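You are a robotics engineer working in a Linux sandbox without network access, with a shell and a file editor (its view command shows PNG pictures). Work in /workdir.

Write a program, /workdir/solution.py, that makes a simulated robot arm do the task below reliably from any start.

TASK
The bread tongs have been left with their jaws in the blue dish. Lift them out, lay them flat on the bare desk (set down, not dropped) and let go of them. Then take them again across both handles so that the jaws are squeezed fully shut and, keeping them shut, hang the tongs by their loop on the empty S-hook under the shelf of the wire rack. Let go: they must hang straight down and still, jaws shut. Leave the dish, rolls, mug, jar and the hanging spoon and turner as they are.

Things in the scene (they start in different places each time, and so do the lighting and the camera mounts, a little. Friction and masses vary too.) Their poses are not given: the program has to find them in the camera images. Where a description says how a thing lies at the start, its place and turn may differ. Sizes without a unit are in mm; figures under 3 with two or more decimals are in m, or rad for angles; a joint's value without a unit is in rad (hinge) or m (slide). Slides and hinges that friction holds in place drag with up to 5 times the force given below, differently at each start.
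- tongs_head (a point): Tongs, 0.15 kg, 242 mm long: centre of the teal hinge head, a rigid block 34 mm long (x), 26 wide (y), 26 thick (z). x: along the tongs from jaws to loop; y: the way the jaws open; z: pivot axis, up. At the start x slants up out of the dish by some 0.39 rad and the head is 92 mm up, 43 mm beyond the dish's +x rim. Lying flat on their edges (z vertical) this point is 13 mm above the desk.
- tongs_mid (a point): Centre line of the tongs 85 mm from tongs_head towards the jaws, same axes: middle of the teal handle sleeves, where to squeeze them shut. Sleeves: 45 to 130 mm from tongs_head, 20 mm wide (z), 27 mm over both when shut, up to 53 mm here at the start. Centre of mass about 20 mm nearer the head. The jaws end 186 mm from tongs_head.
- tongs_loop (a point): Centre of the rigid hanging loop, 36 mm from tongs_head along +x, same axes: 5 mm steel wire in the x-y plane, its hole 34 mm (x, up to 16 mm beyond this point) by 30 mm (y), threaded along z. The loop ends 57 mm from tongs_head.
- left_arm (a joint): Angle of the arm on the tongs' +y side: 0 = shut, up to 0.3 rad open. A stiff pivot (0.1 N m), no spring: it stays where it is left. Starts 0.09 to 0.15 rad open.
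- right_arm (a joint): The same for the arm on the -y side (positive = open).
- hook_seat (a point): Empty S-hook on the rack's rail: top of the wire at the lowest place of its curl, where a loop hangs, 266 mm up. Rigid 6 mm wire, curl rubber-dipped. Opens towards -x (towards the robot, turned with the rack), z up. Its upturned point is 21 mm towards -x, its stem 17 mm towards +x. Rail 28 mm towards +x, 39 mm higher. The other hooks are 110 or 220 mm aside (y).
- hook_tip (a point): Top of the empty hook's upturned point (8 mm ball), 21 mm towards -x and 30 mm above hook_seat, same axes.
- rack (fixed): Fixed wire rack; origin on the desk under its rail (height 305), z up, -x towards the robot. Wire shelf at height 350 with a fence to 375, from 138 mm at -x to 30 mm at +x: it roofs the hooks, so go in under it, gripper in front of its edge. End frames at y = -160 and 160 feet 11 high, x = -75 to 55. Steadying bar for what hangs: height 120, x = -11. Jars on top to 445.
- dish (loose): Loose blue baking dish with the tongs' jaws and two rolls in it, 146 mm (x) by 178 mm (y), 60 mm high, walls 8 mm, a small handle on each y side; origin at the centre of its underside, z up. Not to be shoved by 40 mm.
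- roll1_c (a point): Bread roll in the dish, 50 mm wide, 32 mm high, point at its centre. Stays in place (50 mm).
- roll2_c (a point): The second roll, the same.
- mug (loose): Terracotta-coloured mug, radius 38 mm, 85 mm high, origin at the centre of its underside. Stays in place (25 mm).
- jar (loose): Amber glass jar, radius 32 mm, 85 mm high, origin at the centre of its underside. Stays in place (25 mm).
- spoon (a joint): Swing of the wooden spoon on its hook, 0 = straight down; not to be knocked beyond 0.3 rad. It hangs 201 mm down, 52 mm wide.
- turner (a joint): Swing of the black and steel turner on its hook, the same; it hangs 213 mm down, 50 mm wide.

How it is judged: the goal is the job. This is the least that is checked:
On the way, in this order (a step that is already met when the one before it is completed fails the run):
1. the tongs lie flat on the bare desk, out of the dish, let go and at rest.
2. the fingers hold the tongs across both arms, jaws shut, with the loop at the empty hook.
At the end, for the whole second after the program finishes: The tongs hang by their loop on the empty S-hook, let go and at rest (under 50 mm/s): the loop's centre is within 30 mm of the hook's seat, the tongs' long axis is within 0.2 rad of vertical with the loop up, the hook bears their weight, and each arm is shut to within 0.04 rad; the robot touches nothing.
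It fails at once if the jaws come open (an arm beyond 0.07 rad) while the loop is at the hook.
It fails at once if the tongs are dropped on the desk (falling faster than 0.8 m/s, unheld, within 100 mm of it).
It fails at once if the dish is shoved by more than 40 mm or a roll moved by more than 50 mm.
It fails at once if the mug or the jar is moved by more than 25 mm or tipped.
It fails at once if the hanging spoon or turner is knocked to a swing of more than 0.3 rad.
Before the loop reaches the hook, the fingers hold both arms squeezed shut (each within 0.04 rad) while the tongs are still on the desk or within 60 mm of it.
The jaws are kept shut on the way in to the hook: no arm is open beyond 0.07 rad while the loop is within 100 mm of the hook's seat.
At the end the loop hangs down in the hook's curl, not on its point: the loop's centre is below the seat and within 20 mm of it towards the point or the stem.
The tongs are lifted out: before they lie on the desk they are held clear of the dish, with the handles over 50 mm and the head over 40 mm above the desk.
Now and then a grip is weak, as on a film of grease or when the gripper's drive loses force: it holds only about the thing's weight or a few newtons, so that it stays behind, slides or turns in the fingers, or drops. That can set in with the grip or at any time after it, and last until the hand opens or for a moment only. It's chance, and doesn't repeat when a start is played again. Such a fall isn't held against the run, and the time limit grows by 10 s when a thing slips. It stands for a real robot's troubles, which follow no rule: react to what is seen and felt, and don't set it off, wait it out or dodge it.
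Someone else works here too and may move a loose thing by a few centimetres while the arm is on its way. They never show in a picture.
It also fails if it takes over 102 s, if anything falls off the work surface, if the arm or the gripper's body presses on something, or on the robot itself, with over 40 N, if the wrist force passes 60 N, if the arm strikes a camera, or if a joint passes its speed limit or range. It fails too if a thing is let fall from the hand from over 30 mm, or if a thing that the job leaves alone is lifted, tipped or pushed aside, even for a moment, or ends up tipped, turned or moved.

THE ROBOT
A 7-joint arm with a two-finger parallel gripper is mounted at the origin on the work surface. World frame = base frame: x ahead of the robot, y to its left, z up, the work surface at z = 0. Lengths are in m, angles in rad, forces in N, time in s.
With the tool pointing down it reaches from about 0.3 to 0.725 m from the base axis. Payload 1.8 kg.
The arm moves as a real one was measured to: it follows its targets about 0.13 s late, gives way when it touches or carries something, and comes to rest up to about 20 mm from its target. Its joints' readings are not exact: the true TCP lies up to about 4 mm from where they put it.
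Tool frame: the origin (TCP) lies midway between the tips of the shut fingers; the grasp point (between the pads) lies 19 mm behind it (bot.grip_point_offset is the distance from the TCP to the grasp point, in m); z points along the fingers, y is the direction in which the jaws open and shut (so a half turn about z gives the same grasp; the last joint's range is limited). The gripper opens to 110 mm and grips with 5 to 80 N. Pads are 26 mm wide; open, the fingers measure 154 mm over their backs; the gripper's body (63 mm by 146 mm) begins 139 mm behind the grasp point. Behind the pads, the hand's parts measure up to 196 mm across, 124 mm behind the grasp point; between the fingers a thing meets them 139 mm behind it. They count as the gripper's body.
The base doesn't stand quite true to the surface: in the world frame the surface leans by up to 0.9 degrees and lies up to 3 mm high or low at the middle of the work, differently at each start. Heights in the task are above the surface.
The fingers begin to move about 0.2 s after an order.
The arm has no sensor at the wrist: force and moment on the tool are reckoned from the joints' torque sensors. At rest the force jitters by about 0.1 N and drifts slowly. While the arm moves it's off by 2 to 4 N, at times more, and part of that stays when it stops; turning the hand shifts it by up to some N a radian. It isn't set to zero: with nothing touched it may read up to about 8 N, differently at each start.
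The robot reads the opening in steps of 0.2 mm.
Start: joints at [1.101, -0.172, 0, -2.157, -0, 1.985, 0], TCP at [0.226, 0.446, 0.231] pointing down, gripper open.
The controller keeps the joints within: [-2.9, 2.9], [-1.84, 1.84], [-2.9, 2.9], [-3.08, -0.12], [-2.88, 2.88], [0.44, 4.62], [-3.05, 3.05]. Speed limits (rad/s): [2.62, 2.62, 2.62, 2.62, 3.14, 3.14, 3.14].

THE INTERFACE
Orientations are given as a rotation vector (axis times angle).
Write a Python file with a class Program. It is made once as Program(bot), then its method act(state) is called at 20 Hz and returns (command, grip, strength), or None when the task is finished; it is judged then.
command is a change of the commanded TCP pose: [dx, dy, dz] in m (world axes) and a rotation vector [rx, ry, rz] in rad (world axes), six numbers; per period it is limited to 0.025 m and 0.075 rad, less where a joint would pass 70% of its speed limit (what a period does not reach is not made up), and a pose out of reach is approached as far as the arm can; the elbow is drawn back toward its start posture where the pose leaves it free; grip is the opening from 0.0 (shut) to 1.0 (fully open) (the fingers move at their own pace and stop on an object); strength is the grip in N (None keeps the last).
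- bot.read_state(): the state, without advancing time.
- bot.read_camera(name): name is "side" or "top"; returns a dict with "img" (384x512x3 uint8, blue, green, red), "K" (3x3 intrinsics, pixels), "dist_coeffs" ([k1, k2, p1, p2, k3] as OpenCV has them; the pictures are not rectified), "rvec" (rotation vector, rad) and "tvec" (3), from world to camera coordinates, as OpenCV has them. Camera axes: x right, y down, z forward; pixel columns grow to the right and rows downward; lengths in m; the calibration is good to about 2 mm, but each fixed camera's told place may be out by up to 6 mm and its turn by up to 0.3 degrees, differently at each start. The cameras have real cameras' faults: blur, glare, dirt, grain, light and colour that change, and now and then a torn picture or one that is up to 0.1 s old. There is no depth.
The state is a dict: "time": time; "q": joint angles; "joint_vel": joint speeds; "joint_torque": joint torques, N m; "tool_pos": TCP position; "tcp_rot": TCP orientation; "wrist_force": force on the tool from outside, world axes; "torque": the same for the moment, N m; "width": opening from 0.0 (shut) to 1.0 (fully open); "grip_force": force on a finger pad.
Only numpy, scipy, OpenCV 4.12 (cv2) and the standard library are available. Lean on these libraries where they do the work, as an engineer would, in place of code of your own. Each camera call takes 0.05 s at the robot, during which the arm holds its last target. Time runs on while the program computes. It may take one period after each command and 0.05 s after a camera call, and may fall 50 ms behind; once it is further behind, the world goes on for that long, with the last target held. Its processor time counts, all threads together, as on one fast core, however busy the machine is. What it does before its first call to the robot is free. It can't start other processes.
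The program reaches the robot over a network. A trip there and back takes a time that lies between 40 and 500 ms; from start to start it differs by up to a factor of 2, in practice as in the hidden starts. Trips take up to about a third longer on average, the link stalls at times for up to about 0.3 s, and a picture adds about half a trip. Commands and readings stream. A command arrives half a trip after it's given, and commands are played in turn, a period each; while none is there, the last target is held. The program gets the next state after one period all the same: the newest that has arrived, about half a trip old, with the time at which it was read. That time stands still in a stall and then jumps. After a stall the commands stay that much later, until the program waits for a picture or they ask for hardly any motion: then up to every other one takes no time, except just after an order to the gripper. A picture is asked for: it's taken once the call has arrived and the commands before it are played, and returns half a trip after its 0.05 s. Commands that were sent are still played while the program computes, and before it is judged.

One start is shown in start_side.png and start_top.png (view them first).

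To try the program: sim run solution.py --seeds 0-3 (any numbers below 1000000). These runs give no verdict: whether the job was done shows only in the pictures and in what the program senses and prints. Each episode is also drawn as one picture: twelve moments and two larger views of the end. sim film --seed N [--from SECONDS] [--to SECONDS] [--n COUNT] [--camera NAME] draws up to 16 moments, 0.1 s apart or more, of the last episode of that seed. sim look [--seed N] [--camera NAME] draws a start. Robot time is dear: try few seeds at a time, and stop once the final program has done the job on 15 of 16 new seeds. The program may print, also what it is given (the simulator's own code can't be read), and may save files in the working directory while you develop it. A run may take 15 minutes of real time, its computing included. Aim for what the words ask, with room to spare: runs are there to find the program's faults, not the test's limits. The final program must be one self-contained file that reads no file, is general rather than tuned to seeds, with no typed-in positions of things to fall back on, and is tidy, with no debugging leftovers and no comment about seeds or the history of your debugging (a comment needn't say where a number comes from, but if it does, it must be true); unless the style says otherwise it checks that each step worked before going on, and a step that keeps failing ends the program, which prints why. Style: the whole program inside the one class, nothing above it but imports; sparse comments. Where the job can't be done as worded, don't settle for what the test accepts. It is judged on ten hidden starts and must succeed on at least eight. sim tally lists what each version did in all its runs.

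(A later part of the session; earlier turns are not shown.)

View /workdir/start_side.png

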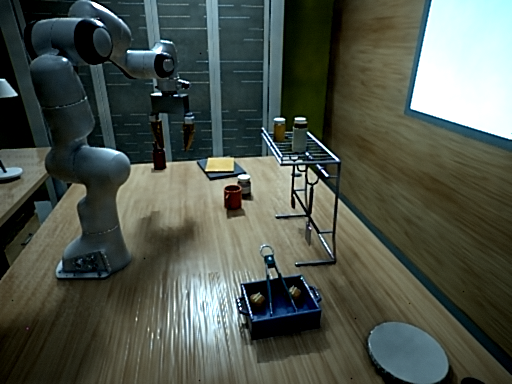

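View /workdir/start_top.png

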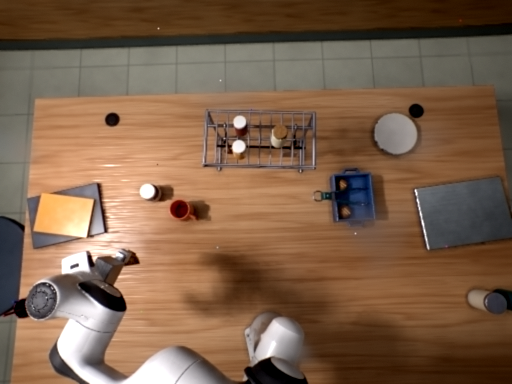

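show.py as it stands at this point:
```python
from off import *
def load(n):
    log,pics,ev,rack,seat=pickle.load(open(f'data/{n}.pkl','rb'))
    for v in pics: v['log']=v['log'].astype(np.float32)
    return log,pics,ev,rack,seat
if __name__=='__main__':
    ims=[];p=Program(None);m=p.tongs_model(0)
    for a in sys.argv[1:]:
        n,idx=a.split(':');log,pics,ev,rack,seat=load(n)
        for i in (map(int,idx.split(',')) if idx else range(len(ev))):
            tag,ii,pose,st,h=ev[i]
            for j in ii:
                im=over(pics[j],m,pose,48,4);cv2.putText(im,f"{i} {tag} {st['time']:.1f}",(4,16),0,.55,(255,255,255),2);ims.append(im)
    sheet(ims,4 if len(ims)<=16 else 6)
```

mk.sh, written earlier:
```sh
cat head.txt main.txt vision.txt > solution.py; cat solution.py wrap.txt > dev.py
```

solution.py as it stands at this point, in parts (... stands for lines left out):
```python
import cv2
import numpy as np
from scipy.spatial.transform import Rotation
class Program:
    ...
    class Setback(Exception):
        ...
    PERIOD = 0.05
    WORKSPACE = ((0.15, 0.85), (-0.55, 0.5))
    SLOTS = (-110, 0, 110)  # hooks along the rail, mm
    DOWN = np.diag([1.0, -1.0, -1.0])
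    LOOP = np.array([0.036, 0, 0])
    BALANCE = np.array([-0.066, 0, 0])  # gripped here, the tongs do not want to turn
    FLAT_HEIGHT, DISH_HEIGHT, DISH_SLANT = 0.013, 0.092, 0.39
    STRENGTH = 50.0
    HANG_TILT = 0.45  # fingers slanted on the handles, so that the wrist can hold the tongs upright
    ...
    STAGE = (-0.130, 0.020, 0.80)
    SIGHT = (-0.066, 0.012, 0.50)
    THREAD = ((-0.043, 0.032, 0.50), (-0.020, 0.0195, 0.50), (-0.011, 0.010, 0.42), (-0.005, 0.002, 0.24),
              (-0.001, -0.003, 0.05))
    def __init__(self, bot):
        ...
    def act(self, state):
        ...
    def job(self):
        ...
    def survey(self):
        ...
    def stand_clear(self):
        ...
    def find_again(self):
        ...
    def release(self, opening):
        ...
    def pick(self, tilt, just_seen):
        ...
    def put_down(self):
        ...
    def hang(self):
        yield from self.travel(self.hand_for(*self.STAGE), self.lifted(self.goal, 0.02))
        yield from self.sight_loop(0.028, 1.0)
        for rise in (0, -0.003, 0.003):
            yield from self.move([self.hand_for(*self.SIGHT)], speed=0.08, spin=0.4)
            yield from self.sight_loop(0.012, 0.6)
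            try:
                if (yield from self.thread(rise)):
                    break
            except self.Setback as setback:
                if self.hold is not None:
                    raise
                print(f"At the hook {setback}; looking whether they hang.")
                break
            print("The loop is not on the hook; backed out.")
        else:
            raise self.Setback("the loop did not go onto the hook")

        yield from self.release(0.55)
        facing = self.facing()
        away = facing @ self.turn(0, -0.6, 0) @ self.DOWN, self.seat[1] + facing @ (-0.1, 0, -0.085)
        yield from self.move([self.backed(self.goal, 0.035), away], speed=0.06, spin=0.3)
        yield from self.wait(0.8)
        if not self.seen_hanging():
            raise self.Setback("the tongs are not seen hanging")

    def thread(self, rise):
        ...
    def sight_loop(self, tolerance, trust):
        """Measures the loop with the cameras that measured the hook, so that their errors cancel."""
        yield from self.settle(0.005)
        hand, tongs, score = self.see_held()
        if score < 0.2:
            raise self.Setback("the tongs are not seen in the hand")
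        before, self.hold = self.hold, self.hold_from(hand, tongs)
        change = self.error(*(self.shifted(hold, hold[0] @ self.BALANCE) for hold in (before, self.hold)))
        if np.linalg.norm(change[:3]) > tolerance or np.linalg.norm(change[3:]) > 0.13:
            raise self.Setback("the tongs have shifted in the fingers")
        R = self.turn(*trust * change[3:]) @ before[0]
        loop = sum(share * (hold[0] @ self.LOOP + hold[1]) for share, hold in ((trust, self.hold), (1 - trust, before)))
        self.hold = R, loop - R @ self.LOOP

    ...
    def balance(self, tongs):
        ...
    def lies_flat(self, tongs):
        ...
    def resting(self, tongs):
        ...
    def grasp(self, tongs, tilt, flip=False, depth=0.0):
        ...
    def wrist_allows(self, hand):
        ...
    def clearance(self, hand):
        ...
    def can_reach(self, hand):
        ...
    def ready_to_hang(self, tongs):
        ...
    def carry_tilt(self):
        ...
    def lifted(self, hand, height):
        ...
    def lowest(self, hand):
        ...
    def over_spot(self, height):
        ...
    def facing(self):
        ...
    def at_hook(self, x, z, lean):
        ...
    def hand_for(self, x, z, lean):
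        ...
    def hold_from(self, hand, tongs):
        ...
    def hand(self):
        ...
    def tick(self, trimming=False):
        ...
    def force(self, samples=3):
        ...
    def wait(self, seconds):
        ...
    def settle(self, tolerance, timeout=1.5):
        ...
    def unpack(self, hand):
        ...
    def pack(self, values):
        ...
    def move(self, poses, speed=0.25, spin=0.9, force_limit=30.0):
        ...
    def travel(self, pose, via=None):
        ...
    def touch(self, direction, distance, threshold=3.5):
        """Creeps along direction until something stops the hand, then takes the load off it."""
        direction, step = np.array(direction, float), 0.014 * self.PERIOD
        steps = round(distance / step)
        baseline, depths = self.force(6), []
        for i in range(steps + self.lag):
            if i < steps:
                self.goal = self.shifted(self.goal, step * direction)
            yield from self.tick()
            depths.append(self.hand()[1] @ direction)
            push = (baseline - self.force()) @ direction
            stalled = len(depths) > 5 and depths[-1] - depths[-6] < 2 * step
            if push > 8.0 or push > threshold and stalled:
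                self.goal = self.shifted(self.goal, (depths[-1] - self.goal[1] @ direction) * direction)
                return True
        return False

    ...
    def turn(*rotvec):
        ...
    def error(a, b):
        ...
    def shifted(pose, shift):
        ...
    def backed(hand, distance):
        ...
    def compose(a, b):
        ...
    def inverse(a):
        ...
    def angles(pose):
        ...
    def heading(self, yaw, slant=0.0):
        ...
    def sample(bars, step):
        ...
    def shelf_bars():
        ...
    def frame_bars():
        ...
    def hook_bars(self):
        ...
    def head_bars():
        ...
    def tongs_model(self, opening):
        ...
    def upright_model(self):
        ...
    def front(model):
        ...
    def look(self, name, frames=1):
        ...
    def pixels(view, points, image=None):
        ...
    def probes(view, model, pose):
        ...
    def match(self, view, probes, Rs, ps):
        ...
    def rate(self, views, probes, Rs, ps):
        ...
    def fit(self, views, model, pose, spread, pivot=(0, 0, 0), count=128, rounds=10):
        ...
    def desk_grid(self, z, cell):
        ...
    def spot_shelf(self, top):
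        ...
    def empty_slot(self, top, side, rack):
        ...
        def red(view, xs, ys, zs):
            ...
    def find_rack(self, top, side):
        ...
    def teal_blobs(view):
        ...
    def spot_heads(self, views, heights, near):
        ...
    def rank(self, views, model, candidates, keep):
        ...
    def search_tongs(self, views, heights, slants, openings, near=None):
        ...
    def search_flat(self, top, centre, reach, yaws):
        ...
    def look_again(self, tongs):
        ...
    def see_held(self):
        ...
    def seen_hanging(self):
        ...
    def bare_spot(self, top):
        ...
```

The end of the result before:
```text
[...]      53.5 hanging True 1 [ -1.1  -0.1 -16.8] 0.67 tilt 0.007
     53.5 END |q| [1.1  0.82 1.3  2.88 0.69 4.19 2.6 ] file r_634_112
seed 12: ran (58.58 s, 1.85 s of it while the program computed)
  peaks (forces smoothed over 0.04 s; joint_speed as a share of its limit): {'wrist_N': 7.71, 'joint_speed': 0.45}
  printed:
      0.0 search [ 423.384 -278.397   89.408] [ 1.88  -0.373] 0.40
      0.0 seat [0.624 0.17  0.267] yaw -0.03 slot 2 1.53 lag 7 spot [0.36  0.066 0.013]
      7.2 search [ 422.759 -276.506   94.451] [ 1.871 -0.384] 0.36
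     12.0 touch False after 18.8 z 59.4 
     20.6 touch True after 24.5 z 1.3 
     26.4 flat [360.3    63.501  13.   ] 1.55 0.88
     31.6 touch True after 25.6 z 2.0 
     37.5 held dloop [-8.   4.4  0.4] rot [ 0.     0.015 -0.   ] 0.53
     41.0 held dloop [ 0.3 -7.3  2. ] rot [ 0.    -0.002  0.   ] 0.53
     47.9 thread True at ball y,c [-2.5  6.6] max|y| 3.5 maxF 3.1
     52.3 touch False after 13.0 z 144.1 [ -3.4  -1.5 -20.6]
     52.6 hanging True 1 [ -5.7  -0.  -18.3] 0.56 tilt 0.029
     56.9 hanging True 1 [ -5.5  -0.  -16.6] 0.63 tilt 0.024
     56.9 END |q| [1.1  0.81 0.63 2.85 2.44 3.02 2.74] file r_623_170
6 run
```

```bash
cd /workdir; cat > o11.py <<'E'
from show import *
p=Program(None);m=p.upright_model();ims=[]
for n in('r_659_62','r_623_170','r_634_112'):
    log,pics,ev,rack,seat=load(n)
    for tag,ii,pose,st,h1 in ev:
        if tag=='held':
            ims+=[over(pics[i],m,pose,26,8,(0,0,0)) for i in ii]
            k=min(range(len(log)),key=lambda j:abs(log[j][1]['time']-st['time']))
            print(n,st['time'],st['tool_pos']*1e3,st['q'],st['joint_vel'])
            for j in range(k-4,k+2):print('    ',round(log[j][1]['time'],2),log[j][1]['tool_pos']*1e3)
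sheet(ims,4)
E
python3 o11.py; ls pics/film_*12.png
```

View /workdir/pics/a.png

View /workdir/pics/film_31_12.png

```text
r_659_62 37.075 [459.176  89.966 209.952] [ 0.071 -0.51   0.196 -2.617 -0.063  2.379  0.492] [-0.002 -0.001 -0.001  0.001  0.002  0.     0.002]
     36.33 [456.824  90.592 206.516]
     36.38 [456.996  90.662 206.648]
     36.42 [457.182  90.738 206.799]
     36.48 [457.399  90.806 206.999]
     37.39 [459.177  89.968 209.952]
     37.44 [459.179  89.977 209.956]
r_659_62 40.75 [549.954  78.766 175.216] [-0.212 -0.327  0.399 -2.702 -0.491  2.927  0.862] [-0.001  0.     0.002 -0.003 -0.002  0.001 -0.002]
     39.99 [545.353  77.309 176.343]
     40.04 [545.962  77.371 176.254]
     40.09 [546.563  77.45  176.164]
     40.14 [547.124  77.551 176.054]
     41.04 [549.945  78.773 175.201]
     41.09 [549.946  78.772 175.206]
r_623_170 37.475 [421.79  175.573 206.558] [ 0.246 -0.555  0.233 -2.662 -0.045  2.39   0.52 ] [-0.001 -0.003  0.001 -0.002  0.002 -0.001 -0.001]
     36.74 [420.562 178.209 205.85 ]
     36.79 [420.676 178.252 205.762]
     36.84 [420.786 178.264 205.671]
     36.89 [420.872 178.238 205.597]
     37.73 [421.79  175.576 206.541]
     37.77 [421.797 175.578 206.551]
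r_623_170 41.0167 [520.312 169.684 183.558] [-0.096 -0.398  0.467 -2.76  -0.459  2.975  0.858] [-0.001 -0.001 -0.001  0.002  0.001  0.001 -0.   ]
     40.27 [516.18  167.142 183.724]
     40.33 [516.701 167.377 183.806]
     40.38 [517.233 167.613 183.879]
     40.42 [517.737 167.851 183.908]
     41.32 [520.305 169.676 183.548]
     41.37 [520.304 169.685 183.544]
r_634_112 34.0833 [438.362 -62.501 205.458] [-0.096 -0.629 -0.041 -2.739 -0.052  2.42   0.065] [-0.001 -0.003  0.    -0.003 -0.002  0.003  0.004]
     33.33 [437.715 -62.546 203.328]
     33.38 [437.828 -62.405 203.42 ]
     33.42 [437.931 -62.272 203.547]
     33.48 [438.078 -62.151 203.76 ]
     34.35 [438.349 -62.503 205.42 ]
     34.4 [438.347 -62.504 205.414]
r_634_112 37.7083 [532.063 -82.561 171.434] [-0.196 -0.364  0.041 -2.859 -0.052  3.128  0.079] [ 0.    -0.002 -0.002 -0.    -0.001  0.003 -0.001]
     36.95 [527.951 -81.563 172.262]
     37.0 [528.435 -81.733 172.347]
     37.05 [528.924 -81.853 172.39 ]
     37.1 [529.397 -81.996 172.379]
     38.0 [532.072 -82.557 171.438]
     38.05 [532.07  -82.562 171.437]
pics/film_31_12.png
```

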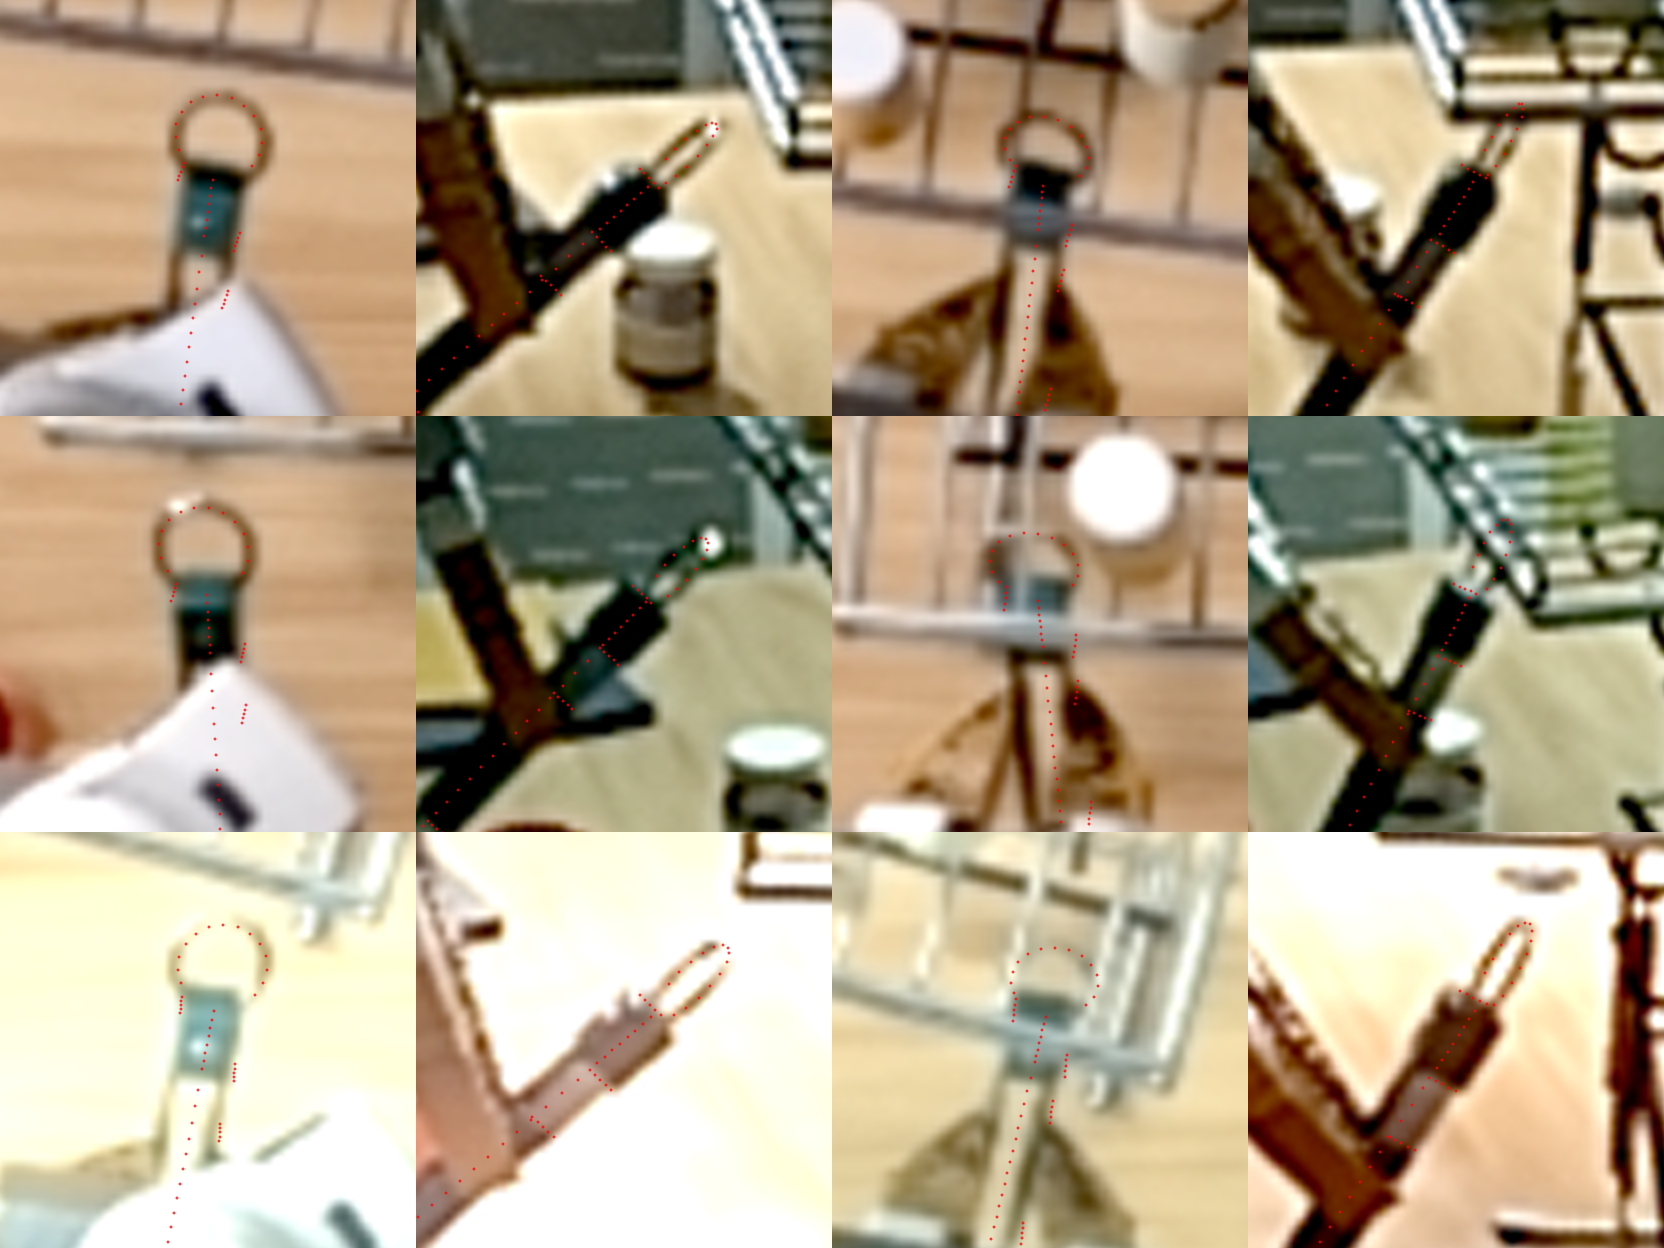

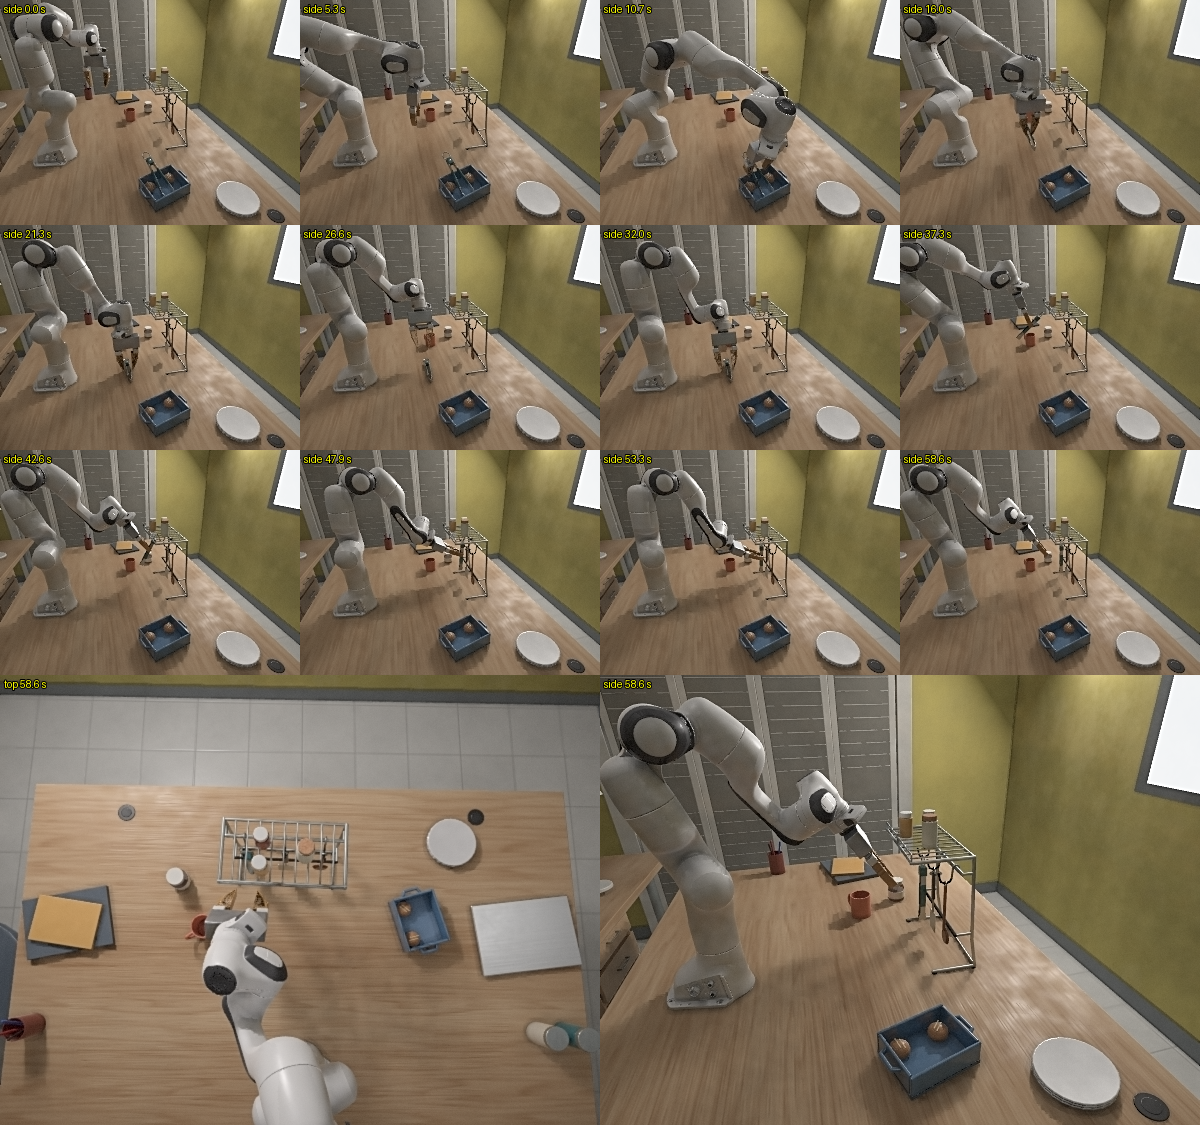

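```bash
cd /workdir; python3 - <<'E'
s=open('main.txt').read()
s=s.replace("self.sight_loop(0.012, 0.6)","self.sight_loop(0.014, 0.75)").replace("        yield from self.settle(0.005)\n        hand, tongs","        yield from self.settle(0.005)\n        yield from self.wait(0.15)\n        hand, tongs")
s=s.replace('''            if push > 8.0 or push > threshold and stalled:
                self.goal = self.shifted(self.goal, (depths[-1] - self.goal[1] @ direction) * direction)
''','''            behind = self.goal[1] @ direction - depths[-1]
            if push > 8.0 or stalled and (push > threshold or behind > 0.02):
                self.goal = self.shifted(self.goal, -behind * direction)
''')
open('main.txt','w').write(s)
E
sh mk.sh
cat > o12.py <<'E'
from show import *
ims=[]
for n in sys.argv[1:]:
    log,pics,ev,rack,seat=load(n)
    a=pics[0]['log'];b=pics[[e for e in ev if e[0]=='flat'][0][1][0]]['log'];c=pics[[e for e in ev if e[0]=='held'][-1][1][0]]['log']
    f=lambda x:np.clip((x[...,2]-np.median(x[...,2]))*110+170,0,255).astype(np.uint8)[130:290,110:430]
    ims.append(cv2.resize(np.dstack([f(c),f(c),f(a)]),None,fx=2,fy=2,interpolation=cv2.INTER_CUBIC))
sheet(ims,3)
E
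python3 o12.py r_658_83 r_659_90 r_627_169 r_659_62 r_634_112 r_623_170 r_601_71 r_628_208 r_664_124 r_626_0 r_642_69 r_651_77
cat > drop.txt <<'E'

_Dev=Program
class Program(_Dev):
    CASE='@@'
    left=None
    def act(s,st):
        r=super().act(st)
        if r is None: return r
        p=st['tool_pos'];first=s.hold is not None and abs(s.hold[0][2,0])<.2;second=s.hold is not None and not first
        go={'dish':first and p[2]>.072 and p[1]<-.15,'rim':first and p[2]>.14 and p[1]>s.y0+.05,'carry':first and p[1]>-.12,
            'swing':second and p[2]>.17,'sight':second and p[0]>s.seat[1][0]-.12,'point':s.tag=='thread' and p[0]>s.seat[1][0]-.06}[s.CASE] if hasattr(s,'y0') else False
        if s.hold is None or p[2]<.07: s.y0=p[1]
        if go and s.left is None: s.left=10;s.P('TEST DROP')
        if s.left: s.left-=1;return r[0],.33,r[2]
        return r
E
t(){ (cat dev.py; sed "s/@@/$1/" drop.txt) > t_$1.py; sim run t_$1.py --seeds $2; }
t dish 20 > l1 & t rim 21 > l2 & t swing 22 > l3 & t sight 23 > l4; wait; cat l1 l2 l3 l4
```

View /workdir/pics/a.png

```text
seed 20: ran (61.36 s, 2.17 s of it while the program computed)
  peaks (forces smoothed over 0.04 s; joint_speed as a share of its limit): {'wrist_N': 6.51, 'joint_speed': 0.62}
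  printed:
      0.0 search [ 446.387 -311.022   94.151] [ 1.688 -0.388] 0.41
      0.0 seat [ 0.629 -0.017  0.265] yaw -0.14 slot 1 1.01 lag 7 spot [0.355 0.046 0.013]
      6.9 search [ 445.772 -310.892   96.034] [ 1.705 -0.382] 0.36
     11.9 touch False after 17.8 z 59.9 
     13.4 TEST DROP
    Setback at 14.3 s: the tongs slipped out of the fingers.
     15.8 search [ 458.646 -307.079  102.227] [ 1.535 -0.385] 0.35
     20.4 touch False after 18.4 z 63.7 
     28.9 touch True after 15.3 z 9.7 
     31.8 flat [357.435  38.44   13.   ] 1.55 0.85
     37.1 touch True after 25.4 z 2.2 
     43.1 held dloop [ 3.7 -7.3  8.6] rot [ 0.     0.015 -0.   ] 0.54
     46.6 held dloop [ 1.5 -1.7 -2. ] rot [ 0.    -0.025 -0.   ] 0.51
     53.3 thread True at ball y,c [1.9 6.2] max|y| 2.6 maxF 3.2
     55.2 touch True after 9.8 z 135.4 [ -0.   -0.2 -15.2]
     55.5 hanging True 1 [  1.8   0.2 -17.4] 0.60 tilt 0.038
     59.8 hanging True 1 [  1.7   0.2 -13.8] 0.56 tilt 0.017
     59.8 END |q| [1.1  0.93 1.37 2.95 0.72 4.19 2.86] file r_629_16
seed 20 drawn, picture: /workdir/pics/film_32_20.png
1 run
seed 21: ran (73.72 s, 2.27 s of it while the program computed)
  peaks (forces smoothed over 0.04 s; joint_speed as a share of its limit): {'wrist_N': 7.3, 'joint_speed': 0.64}
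  printed:
      0.0 search [ 426.041 -277.933   90.633] [ 1.599 -0.39 ] 0.47
      0.0 seat [ 0.689 -0.069  0.264] yaw -0.05 slot 0 1.14 lag 8 spot [0.42  0.026 0.013]
      7.0 search [ 425.377 -276.213   92.689] [ 1.596 -0.383] 0.38
     12.3 touch False after 17.5 z 59.6 
     15.3 TEST DROP
    Setback at 16.3 s: the tongs slipped out of the fingers.
     19.9 flat [490.824 -48.786  13.   ] 1.40 0.84
     19.9 flat [488.345 -48.46   13.   ] 1.44 0.86
     29.4 touch True after 19.0 z 2.8 
     37.2 touch True after 19.7 z 4.1 
     40.3 flat [427.5  23.5  13. ] 1.57 0.84
     45.6 touch True after 22.1 z 5.2 
     52.0 held dloop [-0.6  1.   1.4] rot [-0.     0.023 -0.   ] 0.61
     55.8 held dloop [ 1.4 -2.5  1. ] rot [ 0.     0.011 -0.   ] 0.54
     64.4 thread True at ball y,c [-0.3  6. ] max|y| 3.2 maxF 1.9
     67.2 touch True after 9.1 z 142.1 [  0.4   0.4 -14. ]
     67.5 hanging True 1 [  1.4  -0.1 -20.5] 0.59 tilt 0.007
     72.0 hanging True 1 [  0.6  -0.  -17.7] 0.66 tilt 0.022
     72.0 END |q| [1.1  0.8  1.2  2.74 0.75 4.12 2.72] file r_689_68
seed 21 drawn, picture: /workdir/pics/film_35_21.png
1 run
seed 22: ran (7.12 s, 1.72 s of it while the program computed)
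  peaks (forces smoothed over 0.04 s; joint_speed as a share of its limit): {'wrist_N': 0.04, 'joint_speed': 0.0}
  printed:
      0.0 seat [ 0.672 -0.098  0.266] yaw 0.03 slot 0 0.11 lag 7 spot None
    Stopping: could not make out the rack, its empty hook and the tongs.
      0.0 END |q| [1.1  0.17 0.   2.16 0.   1.99 0.  ] file r_671_97
1 run
seed 23: ran (92.9 s, 2.72 s of it while the program computed)
  peaks (forces smoothed over 0.04 s; joint_speed as a share of its limit): {'wrist_N': 12.07, 'joint_speed': 0.7}
  printed:
      0.0 search [ 410.997 -264.123   90.69 ] [ 1.342 -0.389] 0.44
      0.0 seat [0.651 0.007 0.267] yaw -0.05 slot 0 1.00 lag 7 spot [ 0.395 -0.004  0.013]
      6.6 search [ 410.937 -263.268   93.815] [ 1.356 -0.39 ] 0.43
     11.5 touch False after 14.5 z 60.6 
     19.0 touch True after 16.4 z 7.5 
     21.9 flat [397.885  -1.628  13.   ] 1.52 0.86
     27.1 touch True after 22.5 z 4.8 
     33.1 held dloop [-0.7 -5.4  9.1] rot [ 0.    -0.017  0.   ] 0.60
     35.1 TEST DROP
    Setback at 35.5 s: the grip gave way.
    Setback at 36.1 s: the tongs slipped out of the fingers.
     39.3 hanging False 2 [ -2.1  -0.1 -17.2] 0.33 tilt 0.090
     39.3 flat [642.5  -2.5  13. ] 0.00 0.91
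     39.3 flat [642.5  -2.5  13. ] -0.02 0.91
     47.5 touch True after 20.9 z 6.7 
     56.5 touch True after 18.8 z 7.1 
     59.9 flat [387.266 -23.806  13.   ] 1.55 0.88
     65.0 touch True after 21.7 z 5.4 
     71.0 held dloop [ 0.  -6.   9.4] rot [-0.    -0.006 -0.   ] 0.60
     74.6 held dloop [ 0.6 -3.1 -0.2] rot [-0.     0.032 -0.   ] 0.48
     83.4 thread True at ball y,c [-1.2  6.5] max|y| 3.1 maxF 2.3
     86.5 touch True after 12.3 z 137.0 [ -1.    0.4 -17. ]
     86.8 hanging True 1 [  0.8   0.  -17. ] 0.69 tilt 0.011
     91.2 hanging True 1 [ -0.2  -0.  -13.9] 0.71 tilt 0.015
     91.2 END |q| [1.29 0.93 1.88 2.86 0.82 4.2  2.15] file r_650_7
seed 23 drawn, picture: /workdir/pics/film_34_23.png
1 run
```

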